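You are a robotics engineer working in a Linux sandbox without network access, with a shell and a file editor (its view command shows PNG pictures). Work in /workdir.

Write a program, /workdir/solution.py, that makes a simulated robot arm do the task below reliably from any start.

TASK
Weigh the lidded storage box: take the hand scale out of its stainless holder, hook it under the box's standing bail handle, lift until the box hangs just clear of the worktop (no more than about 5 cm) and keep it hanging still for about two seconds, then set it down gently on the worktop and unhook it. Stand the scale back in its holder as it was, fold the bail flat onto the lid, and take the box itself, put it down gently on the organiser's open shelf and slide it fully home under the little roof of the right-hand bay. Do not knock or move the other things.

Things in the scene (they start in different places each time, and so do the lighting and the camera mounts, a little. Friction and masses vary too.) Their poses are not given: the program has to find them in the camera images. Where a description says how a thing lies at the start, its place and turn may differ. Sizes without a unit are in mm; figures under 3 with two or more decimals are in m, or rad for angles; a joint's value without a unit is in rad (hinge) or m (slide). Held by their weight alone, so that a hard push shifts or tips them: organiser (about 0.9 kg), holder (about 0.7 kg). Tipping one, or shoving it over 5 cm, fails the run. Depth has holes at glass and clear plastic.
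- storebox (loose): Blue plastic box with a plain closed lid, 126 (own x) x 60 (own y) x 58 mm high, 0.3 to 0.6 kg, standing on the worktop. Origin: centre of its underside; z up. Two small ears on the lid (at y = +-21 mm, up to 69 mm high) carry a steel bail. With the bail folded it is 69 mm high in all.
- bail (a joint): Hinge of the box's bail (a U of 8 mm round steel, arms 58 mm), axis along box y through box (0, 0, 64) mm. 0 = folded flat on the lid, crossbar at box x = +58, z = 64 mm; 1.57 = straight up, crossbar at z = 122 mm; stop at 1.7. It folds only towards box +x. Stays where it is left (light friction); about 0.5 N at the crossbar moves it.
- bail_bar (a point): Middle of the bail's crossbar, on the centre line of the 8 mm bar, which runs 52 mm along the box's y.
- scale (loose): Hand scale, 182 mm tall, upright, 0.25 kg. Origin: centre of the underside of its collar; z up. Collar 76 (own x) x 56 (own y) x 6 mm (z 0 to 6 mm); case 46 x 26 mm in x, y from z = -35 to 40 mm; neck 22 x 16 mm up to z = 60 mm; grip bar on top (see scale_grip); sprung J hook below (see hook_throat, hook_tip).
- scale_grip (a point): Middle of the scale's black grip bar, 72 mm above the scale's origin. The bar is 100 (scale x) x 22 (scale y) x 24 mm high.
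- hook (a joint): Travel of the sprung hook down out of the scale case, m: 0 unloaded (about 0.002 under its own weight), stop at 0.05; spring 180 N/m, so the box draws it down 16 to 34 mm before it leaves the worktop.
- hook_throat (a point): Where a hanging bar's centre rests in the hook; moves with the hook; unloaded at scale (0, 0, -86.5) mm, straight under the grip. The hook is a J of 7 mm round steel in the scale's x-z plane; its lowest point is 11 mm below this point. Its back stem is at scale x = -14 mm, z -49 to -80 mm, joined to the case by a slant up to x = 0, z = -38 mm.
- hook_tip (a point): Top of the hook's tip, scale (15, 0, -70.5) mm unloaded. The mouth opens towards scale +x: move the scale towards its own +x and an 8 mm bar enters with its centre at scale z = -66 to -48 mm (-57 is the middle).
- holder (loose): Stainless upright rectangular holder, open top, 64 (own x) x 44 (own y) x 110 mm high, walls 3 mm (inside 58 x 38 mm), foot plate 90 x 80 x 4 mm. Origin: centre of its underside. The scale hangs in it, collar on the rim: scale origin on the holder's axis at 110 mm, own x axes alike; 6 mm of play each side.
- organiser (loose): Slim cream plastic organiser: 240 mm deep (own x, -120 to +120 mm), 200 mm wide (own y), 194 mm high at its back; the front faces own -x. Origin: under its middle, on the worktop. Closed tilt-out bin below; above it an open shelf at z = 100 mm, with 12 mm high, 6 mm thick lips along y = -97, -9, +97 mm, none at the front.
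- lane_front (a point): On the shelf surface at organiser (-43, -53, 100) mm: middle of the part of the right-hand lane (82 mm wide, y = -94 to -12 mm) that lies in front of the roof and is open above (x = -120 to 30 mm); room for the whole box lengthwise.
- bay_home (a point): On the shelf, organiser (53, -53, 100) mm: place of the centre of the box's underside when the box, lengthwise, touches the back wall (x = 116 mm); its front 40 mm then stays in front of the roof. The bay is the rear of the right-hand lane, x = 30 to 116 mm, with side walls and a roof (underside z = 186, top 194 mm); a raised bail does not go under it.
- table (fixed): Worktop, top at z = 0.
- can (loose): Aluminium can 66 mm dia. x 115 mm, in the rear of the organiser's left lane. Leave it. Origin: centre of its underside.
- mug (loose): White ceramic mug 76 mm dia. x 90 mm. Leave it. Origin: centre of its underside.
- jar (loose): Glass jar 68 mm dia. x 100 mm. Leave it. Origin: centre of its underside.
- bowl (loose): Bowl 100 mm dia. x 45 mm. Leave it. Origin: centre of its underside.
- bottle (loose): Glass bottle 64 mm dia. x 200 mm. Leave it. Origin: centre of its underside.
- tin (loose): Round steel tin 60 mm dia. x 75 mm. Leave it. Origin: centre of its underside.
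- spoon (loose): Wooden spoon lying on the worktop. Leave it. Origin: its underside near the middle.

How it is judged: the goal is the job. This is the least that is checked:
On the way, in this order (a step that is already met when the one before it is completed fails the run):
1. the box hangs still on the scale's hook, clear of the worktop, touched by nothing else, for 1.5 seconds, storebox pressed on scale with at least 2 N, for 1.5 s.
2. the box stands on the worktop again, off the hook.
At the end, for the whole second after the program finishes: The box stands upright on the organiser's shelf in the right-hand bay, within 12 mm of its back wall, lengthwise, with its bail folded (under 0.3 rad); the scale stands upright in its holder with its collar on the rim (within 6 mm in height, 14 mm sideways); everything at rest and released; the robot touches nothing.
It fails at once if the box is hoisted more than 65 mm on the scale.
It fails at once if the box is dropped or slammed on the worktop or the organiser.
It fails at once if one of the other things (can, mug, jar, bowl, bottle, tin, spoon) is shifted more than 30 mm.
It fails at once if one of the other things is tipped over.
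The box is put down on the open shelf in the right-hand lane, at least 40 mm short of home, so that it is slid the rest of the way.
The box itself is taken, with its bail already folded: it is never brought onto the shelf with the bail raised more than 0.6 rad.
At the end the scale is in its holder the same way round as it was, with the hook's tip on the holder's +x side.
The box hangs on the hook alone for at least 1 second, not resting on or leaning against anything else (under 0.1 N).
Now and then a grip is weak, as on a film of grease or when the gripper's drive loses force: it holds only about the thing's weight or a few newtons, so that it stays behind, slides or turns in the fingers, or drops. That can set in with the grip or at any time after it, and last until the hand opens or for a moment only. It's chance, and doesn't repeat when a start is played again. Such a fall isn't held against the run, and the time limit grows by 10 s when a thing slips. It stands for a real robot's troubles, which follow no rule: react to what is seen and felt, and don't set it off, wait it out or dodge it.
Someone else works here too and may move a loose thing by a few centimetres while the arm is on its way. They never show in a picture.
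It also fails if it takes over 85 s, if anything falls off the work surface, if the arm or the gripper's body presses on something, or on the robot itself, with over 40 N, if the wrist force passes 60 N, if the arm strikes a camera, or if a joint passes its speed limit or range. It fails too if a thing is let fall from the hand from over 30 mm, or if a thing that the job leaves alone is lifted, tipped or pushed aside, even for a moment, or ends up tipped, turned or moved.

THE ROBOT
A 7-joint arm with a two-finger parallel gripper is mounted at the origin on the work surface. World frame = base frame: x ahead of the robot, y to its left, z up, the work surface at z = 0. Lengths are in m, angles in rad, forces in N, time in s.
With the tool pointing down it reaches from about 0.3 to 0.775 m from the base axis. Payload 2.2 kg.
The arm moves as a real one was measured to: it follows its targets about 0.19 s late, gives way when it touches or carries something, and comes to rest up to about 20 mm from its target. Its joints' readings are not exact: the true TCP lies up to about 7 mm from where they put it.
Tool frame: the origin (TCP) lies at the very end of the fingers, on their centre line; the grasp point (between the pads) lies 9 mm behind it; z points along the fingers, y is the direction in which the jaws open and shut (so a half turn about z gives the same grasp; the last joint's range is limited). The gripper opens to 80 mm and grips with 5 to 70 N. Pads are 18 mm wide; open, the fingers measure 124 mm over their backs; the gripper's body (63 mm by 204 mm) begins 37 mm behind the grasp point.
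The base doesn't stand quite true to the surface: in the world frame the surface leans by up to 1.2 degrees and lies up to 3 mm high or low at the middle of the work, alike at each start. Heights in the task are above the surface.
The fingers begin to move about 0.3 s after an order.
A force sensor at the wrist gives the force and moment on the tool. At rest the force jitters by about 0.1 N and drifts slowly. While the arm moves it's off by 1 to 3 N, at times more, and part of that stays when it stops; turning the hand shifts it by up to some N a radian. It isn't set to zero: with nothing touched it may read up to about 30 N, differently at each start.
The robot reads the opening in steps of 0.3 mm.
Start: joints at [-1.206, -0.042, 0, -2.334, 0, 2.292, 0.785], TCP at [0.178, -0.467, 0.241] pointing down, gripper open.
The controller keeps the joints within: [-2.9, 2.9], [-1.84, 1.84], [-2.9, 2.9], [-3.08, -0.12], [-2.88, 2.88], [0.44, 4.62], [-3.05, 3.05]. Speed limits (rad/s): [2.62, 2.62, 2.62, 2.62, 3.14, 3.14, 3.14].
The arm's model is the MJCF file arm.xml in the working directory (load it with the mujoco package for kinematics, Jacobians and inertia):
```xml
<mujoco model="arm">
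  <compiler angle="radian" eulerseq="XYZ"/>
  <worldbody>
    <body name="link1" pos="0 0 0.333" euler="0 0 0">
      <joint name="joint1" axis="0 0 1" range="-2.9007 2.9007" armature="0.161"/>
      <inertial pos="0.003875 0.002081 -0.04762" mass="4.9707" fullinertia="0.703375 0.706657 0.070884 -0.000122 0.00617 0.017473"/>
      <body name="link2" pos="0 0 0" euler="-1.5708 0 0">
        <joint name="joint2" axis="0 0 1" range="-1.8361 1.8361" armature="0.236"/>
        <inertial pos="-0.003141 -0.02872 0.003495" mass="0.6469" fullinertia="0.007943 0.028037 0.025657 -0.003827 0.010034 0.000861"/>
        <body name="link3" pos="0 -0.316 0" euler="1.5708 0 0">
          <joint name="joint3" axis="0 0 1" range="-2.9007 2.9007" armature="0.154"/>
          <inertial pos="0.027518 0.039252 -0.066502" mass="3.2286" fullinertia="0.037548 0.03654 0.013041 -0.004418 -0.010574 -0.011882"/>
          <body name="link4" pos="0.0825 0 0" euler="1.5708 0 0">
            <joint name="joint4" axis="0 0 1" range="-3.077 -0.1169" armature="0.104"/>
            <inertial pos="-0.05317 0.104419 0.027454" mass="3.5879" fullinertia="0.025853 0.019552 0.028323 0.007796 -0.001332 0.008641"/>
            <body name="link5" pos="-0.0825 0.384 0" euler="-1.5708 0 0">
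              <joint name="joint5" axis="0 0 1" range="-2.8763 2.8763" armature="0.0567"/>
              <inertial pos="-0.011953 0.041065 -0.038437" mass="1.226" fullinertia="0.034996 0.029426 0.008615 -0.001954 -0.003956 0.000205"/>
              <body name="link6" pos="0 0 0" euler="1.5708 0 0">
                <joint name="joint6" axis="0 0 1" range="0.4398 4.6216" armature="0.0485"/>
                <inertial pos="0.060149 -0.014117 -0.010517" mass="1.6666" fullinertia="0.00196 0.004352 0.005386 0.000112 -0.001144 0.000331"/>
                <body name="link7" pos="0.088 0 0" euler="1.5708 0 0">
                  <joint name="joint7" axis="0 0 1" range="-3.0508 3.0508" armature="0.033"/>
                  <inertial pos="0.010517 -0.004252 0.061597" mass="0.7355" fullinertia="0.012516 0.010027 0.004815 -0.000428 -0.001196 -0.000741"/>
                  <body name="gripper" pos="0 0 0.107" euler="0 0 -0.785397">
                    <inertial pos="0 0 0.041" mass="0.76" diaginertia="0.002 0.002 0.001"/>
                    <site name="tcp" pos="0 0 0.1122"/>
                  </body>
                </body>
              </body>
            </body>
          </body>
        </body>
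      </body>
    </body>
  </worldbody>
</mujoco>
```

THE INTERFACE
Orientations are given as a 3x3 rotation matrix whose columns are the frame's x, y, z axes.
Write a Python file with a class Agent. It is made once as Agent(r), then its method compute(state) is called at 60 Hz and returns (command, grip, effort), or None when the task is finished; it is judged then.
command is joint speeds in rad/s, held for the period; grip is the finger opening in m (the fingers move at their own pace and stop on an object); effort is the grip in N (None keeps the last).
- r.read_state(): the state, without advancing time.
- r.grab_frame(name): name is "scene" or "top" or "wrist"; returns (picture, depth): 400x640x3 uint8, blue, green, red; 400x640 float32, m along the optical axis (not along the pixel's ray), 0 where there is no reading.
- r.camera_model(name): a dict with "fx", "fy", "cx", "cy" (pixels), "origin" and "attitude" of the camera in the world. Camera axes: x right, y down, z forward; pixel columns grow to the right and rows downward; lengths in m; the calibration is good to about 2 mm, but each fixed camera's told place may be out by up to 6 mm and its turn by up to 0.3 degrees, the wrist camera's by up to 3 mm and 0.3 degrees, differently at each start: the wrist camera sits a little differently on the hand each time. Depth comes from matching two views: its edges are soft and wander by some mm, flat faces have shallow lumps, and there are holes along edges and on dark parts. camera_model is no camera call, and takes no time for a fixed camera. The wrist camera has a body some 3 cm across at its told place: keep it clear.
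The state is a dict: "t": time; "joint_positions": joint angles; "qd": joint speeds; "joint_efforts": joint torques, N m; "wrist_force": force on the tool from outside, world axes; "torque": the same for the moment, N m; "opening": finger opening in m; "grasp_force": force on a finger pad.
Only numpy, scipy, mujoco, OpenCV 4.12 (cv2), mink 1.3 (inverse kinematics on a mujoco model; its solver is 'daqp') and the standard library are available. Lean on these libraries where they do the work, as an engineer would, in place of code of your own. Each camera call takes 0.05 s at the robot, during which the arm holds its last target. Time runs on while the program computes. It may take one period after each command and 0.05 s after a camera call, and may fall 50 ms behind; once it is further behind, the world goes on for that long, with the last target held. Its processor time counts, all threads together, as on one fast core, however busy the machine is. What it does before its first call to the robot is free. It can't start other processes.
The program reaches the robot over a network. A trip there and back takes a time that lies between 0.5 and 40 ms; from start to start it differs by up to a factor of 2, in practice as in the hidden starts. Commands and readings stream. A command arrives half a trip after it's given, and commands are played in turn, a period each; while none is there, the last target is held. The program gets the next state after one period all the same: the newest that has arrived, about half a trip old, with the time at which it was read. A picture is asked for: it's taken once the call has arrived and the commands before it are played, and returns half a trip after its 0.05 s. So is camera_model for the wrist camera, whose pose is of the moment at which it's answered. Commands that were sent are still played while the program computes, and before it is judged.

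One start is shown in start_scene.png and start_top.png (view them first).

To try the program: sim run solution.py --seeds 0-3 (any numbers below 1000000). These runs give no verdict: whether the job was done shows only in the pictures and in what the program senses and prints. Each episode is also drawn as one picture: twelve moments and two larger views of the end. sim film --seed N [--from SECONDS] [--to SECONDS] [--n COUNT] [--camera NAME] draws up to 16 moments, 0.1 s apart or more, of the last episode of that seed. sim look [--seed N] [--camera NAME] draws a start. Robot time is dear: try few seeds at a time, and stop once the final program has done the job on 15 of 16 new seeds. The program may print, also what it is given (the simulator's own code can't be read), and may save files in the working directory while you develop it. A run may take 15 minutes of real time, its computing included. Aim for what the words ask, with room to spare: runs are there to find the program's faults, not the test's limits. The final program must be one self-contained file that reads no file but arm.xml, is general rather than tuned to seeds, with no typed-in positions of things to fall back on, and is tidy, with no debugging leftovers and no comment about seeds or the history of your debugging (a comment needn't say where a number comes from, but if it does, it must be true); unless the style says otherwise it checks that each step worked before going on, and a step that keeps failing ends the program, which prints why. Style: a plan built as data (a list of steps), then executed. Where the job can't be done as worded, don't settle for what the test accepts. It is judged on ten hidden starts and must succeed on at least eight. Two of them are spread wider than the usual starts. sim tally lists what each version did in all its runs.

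View /workdir/start_scene.png

View /workdir/start_top.png

```bash
cd /workdir; ls -la; sim --help; sim run --help; sim film --help; sim look --help; nproc; python3 -c "import sys;print(sys.version)"; python3 -m pip list 2>/dev/null
```

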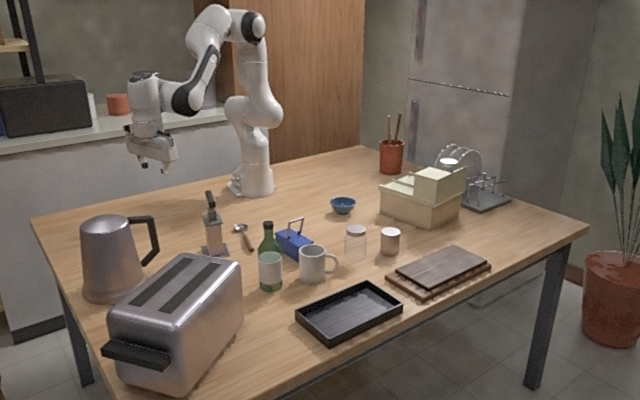

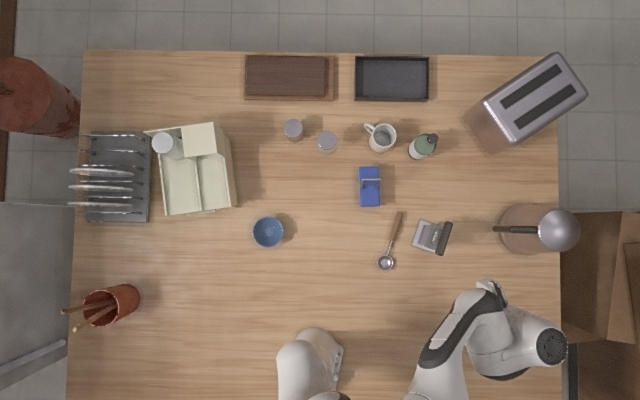

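```text
total 688
drwxr-xr-x  3 agent agent   4096 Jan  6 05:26 .
drwxr-xr-x 23 root  root    4096 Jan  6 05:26 ..
-rw-r--r--  1 agent agent   2538 Jan  1  1970 arm.xml
drwxr-xr-x  2 agent agent   4096 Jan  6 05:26 pics
-rw-r--r--  1 agent agent 365096 Jan  1  1970 start_scene.png
-rw-r--r--  1 agent agent 316821 Jan  1  1970 start_top.png
usage: sim [-h] {run,look,film,tally} ...

positional arguments:
  {run,look,film,tally}

options:
  -h, --help            show this help message and exit
usage: sim run [-h] [--seeds SEEDS] [--film] program

positional arguments:
  program

options:
  -h, --help     show this help message and exit
  --seeds SEEDS
  --film
usage: sim film [-h] [--seed SEED] [--from START] [--to STOP] [--n N]
                [--camera CAMERA]

options:
  -h, --help       show this help message and exit
  --seed SEED
  --from START
  --to STOP
  --n N
  --camera CAMERA
usage: sim look [-h] [--seed SEED] [--camera CAMERA]

options:
  -h, --help       show this help message and exit
  --seed SEED
  --camera CAMERA
4
3.13.15 (main, Aug  5 2026, 12:25:43) [GCC 15.3.0]
```

```bash
cd /workdir; for s in 0 1 2 3 4 5 6 7; do sim look --seed $s --camera top; done; sim look --seed 0 --camera wrist; sim look --seed 0; ls -la pics; python3 -c "import cv2,mujoco,scipy,numpy,mink;print(cv2.__version__,mujoco.__version__,scipy.__version__,numpy.__version__)"; python3 -c "import matplotlib"; sim tally
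```

```text
picture: /workdir/pics/look_1.png
picture: /workdir/pics/look_2.png
picture: /workdir/pics/look_3.png
picture: /workdir/pics/look_4.png
picture: /workdir/pics/look_5.png
picture: /workdir/pics/look_6.png
picture: /workdir/pics/look_7.png
picture: /workdir/pics/look_8.png
picture: /workdir/pics/look_9.png
picture: /workdir/pics/look_10.png
total 3132
drwxr-xr-x 2 agent agent   4096 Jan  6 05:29 .
drwxr-xr-x 3 agent agent   4096 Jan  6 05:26 ..
-rw-r--r-- 1 agent agent 311772 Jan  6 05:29 look_1.png
-rw-r--r-- 1 agent agent 357130 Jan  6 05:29 look_10.png
-rw-r--r-- 1 agent agent 314334 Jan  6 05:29 look_2.png
-rw-r--r-- 1 agent agent 320513 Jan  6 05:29 look_3.png
-rw-r--r-- 1 agent agent 316207 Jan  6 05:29 look_4.png
-rw-r--r-- 1 agent agent 316732 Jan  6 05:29 look_5.png
-rw-r--r-- 1 agent agent 319417 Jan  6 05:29 look_6.png
-rw-r--r-- 1 agent agent 316949 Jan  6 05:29 look_7.png
-rw-r--r-- 1 agent agent 313222 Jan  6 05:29 look_8.png
-rw-r--r-- 1 agent agent 287846 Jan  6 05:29 look_9.png
4.12.0 3.10.0 1.16.1 2.3.5
no runs yet
Traceback (most recent call last):
  File "<string>", line 1, in <module>
    import matplotlib
ModuleNotFoundError: No module named 'matplotlib'
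```

```bash
cd /workdir; cat > mont.py <<'E'
import sys,cv2,numpy as np
out=sys.argv[1];c=int(sys.argv[2]);ims=[cv2.imread(f) for f in sys.argv[3:]]
while len(ims)%c: ims.append(ims[0]*0)
cv2.imwrite(out,np.vstack([np.hstack(ims[i:i+c]) for i in range(0,len(ims),c)]))
E
python3 mont.py m.png 3 pics/look_{1,2,3,4,5,6,7,8,9}.png
```

View /workdir/m.png

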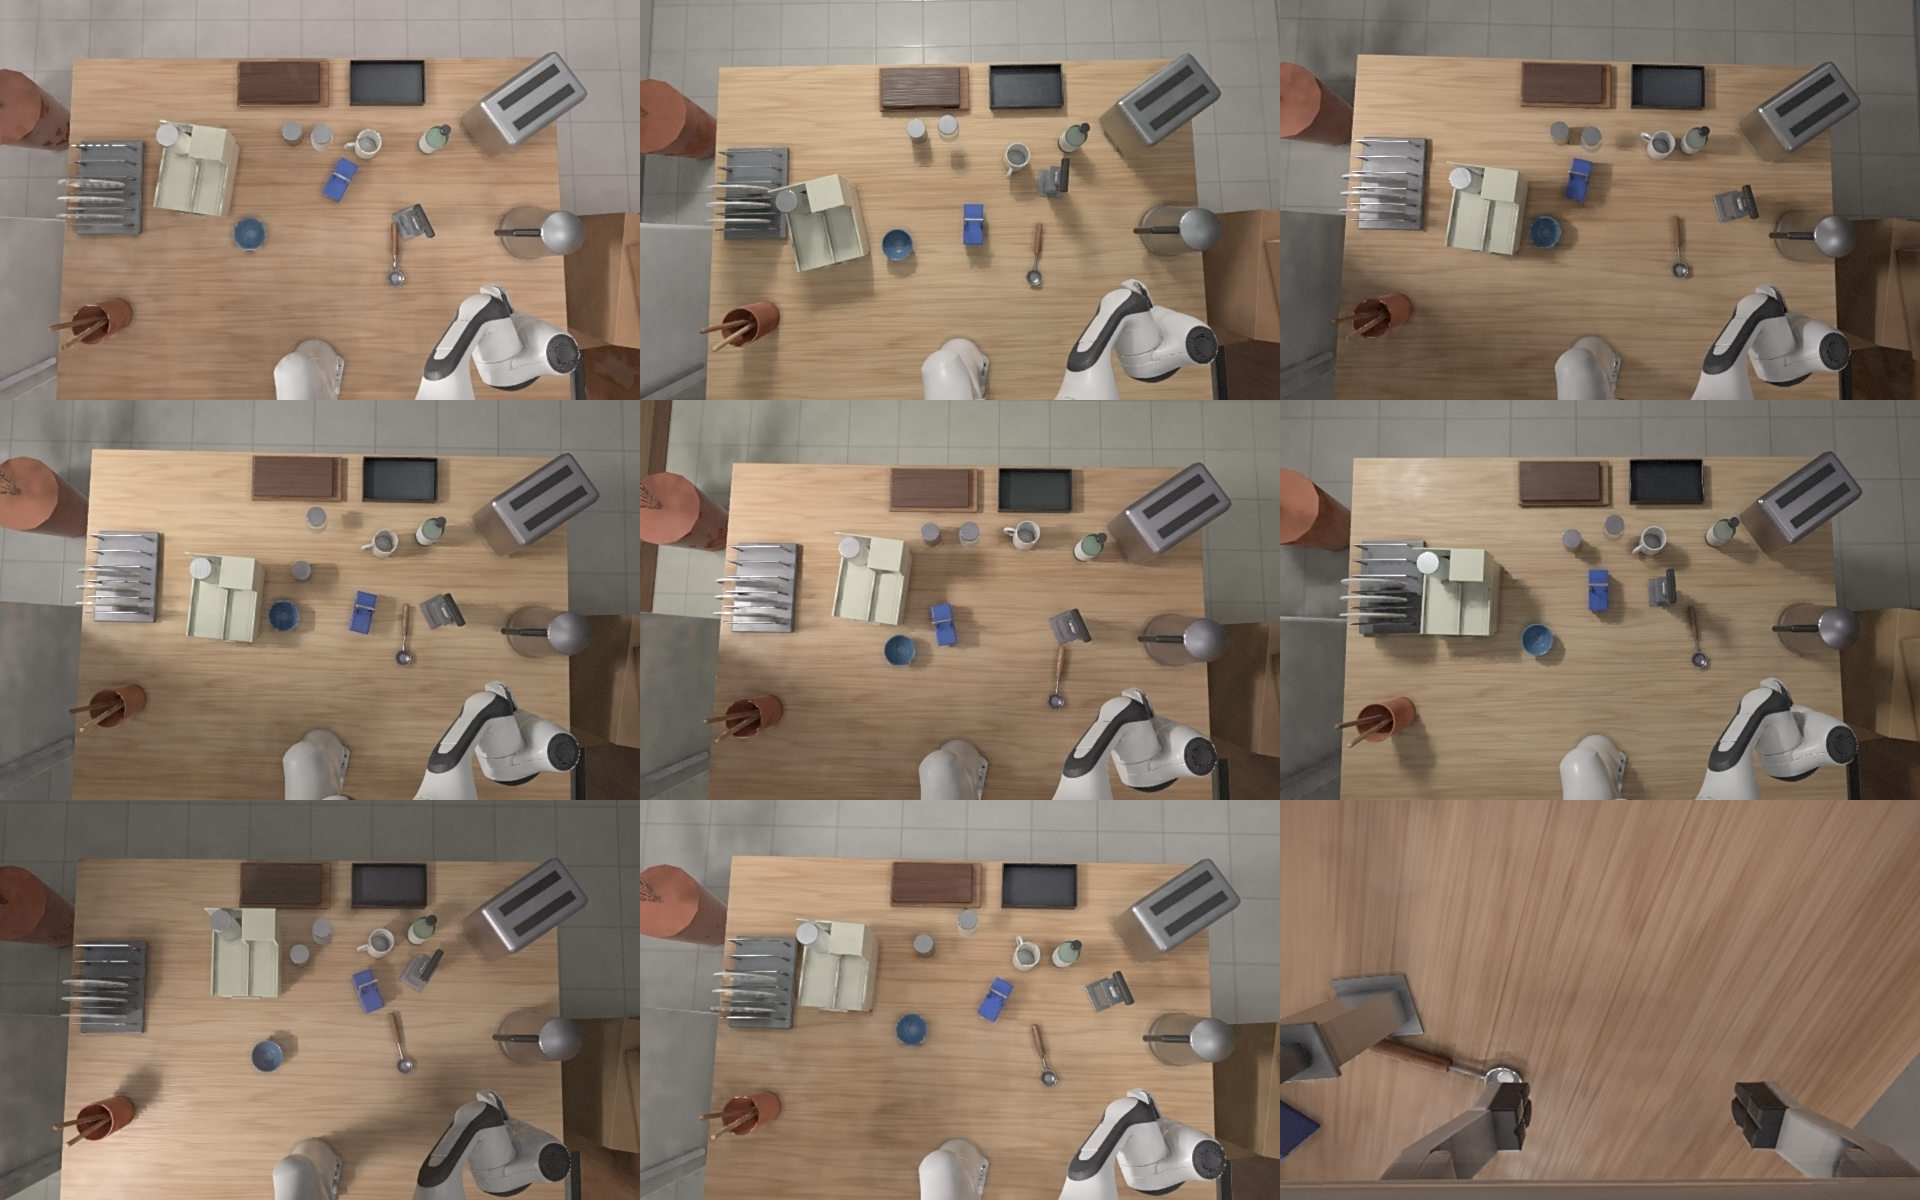

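```bash
cd /workdir; mkdir -p d; cat > ex1.py <<'E'
import numpy as np, mujoco, cv2, pickle, time, os
from scipy.spatial.transform import Rotation as Rot
m=mujoco.MjModel.from_xml_path('arm.xml'); d=mujoco.MjData(m)
def fk(q):
    d.qpos[:]=q; mujoco.mj_kinematics(m,d); mujoco.mj_comPos(m,d)
    J=np.zeros((6,7)); mujoco.mj_jacSite(m,d,J[:3],J[3:],0)
    return d.site_xpos[0].copy(), d.site_xmat[0].reshape(3,3).copy(), J
def ik(p,R,q):
    q=q.copy()
    for i in range(50):
        a,B,J=fk(q); e=np.r_[p-a,Rot.from_matrix(R@B.T).as_rotvec()]
        J[:,2]*=0.2
        dq=J.T@np.linalg.solve(J@J.T+1e-4*np.eye(6),e); dq[2]*=.2
        q+=np.clip(dq,-.2,.2)
    return q
def down(y): 
    c,s=np.cos(y),np.sin(y); return np.array([[c,s,0],[s,-c,0],[0,0,-1.]])
class Agent:
    def __init__(s,r):
        s.r=r; s.log=[]; s.fr=[]; s.g=s.run(); s.grip=.08
    def compute(s,st):
        s.st=st
        try: v=next(s.g)
        except StopIteration:
            pickle.dump((s.log,s.fr),open('d/ex1_%d.pkl'%len(os.listdir('d')),'wb')); return None
        s.qt=s.qt+v/60
        s.log.append((st,s.qt.copy()))
        return v,s.grip,20
    def snap(s,*ns):
        for n in ns:
            im,dp=s.r.grab_frame(n); s.fr.append((n,im,dp,s.r.camera_model(n),s.r.read_state()))
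    def go(s,p,R,T):
        q0=s.qt.copy(); q1=ik(np.array(p),R,q0); n=int(T*60)
        for i in range(n):
            u=(i+1)/n; yield (q0+(q1-q0)*(10*u**3-15*u**4+6*u**5)-s.qt)*60
        for i in range(60): yield np.zeros(7)
    def run(s):
        s.qt=np.array(s.st['joint_positions'])
        s.snap('top','scene','wrist')
        n,im,dp,c,_=s.fr[0]
        v,u=np.mgrid[:400,:640]
        P=np.dstack([(u-c['cx'])/c['fx']*dp,(v-c['cy'])/c['fy']*dp,dp])@np.array(c['attitude']).T+c['origin']
        h=cv2.cvtColor(im,cv2.COLOR_BGR2HSV)
        k=(h[...,0]>108)&(h[...,0]<130)&(h[...,1]>110)&(dp>0)&(P[...,2]>.04)
        b=np.median(P[k],0)
        k=(dp>0)&(P[...,2]>.16)&(P[...,2]<.21)&(P[...,0]>.3)&(P[...,0]<.6)&(P[...,1]<-.1)&(P[...,1]>-.42)
        g=np.median(P[k],0); print(b,g)
        yield from s.go([g[0]-.05,g[1],.33],down(0),2); s.snap('wrist')
        yield from s.go([g[0],g[1],.25],down(0),1); s.snap('wrist')
        yield from s.go([g[0],g[1],.30],down(0),1); s.snap('wrist')
        yield from s.go([b[0]-.05,b[1],.30],down(0),1.5); s.snap('wrist','scene','top')
        yield from s.go([b[0]-.03,b[1],.18],down(0),1); s.snap('wrist')
        s.grip=0.0
        yield from s.go([b[0]-.03,b[1],.28],down(0),1); s.snap('wrist')
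        s.grip=.08
        yield from s.go([b[0]-.03,b[1],.28],down(1.5),2); s.snap('wrist')
        yield from s.go([.45,.32,.33],down(0),2); s.snap('wrist','scene','top')
        for dx in ([.005,0,0],[.01,0,0],[.01,.005,0],[.01,.01,0],[.01,.01,-.005],[.01,.01,-.01],[0,0,0]):
            yield from s.go(np.array([.45,.32,.33])+dx,down(0),.2)
E
time sim run ex1.py --seeds 0-1; ls d pics
```

```text
seed 0: ran (30.37 s)
  peaks (forces smoothed over 0.04 s; joint_speed as a share of its limit): {'wrist_N': 1.22, 'joint_speed': 0.67}
  printed:
    [ 0.56447659 -0.0803255   0.06176684] [ 0.43497561 -0.30338647  0.19222456]
seed 1: ran (30.34 s)
  peaks (forces smoothed over 0.04 s; joint_speed as a share of its limit): {'wrist_N': 1.49, 'joint_speed': 0.66}
  printed:
    [ 0.41712108 -0.0447327   0.05628976] [ 0.55392035 -0.30263411  0.1860093 ]
seed 0 drawn, picture: /workdir/pics/film_2_0.png
seed 1 drawn, picture: /workdir/pics/film_2_1.png
2 run
d:
ex1_0.pkl
ex1_1.pkl

pics:
film_2_0.png
film_2_1.png
look_1.png
look_10.png
look_2.png
look_3.png
look_4.png
look_5.png
look_6.png
look_7.png
look_8.png
look_9.png

real	0m25.672s
user	0m0.030s
sys	0m0.005s
```

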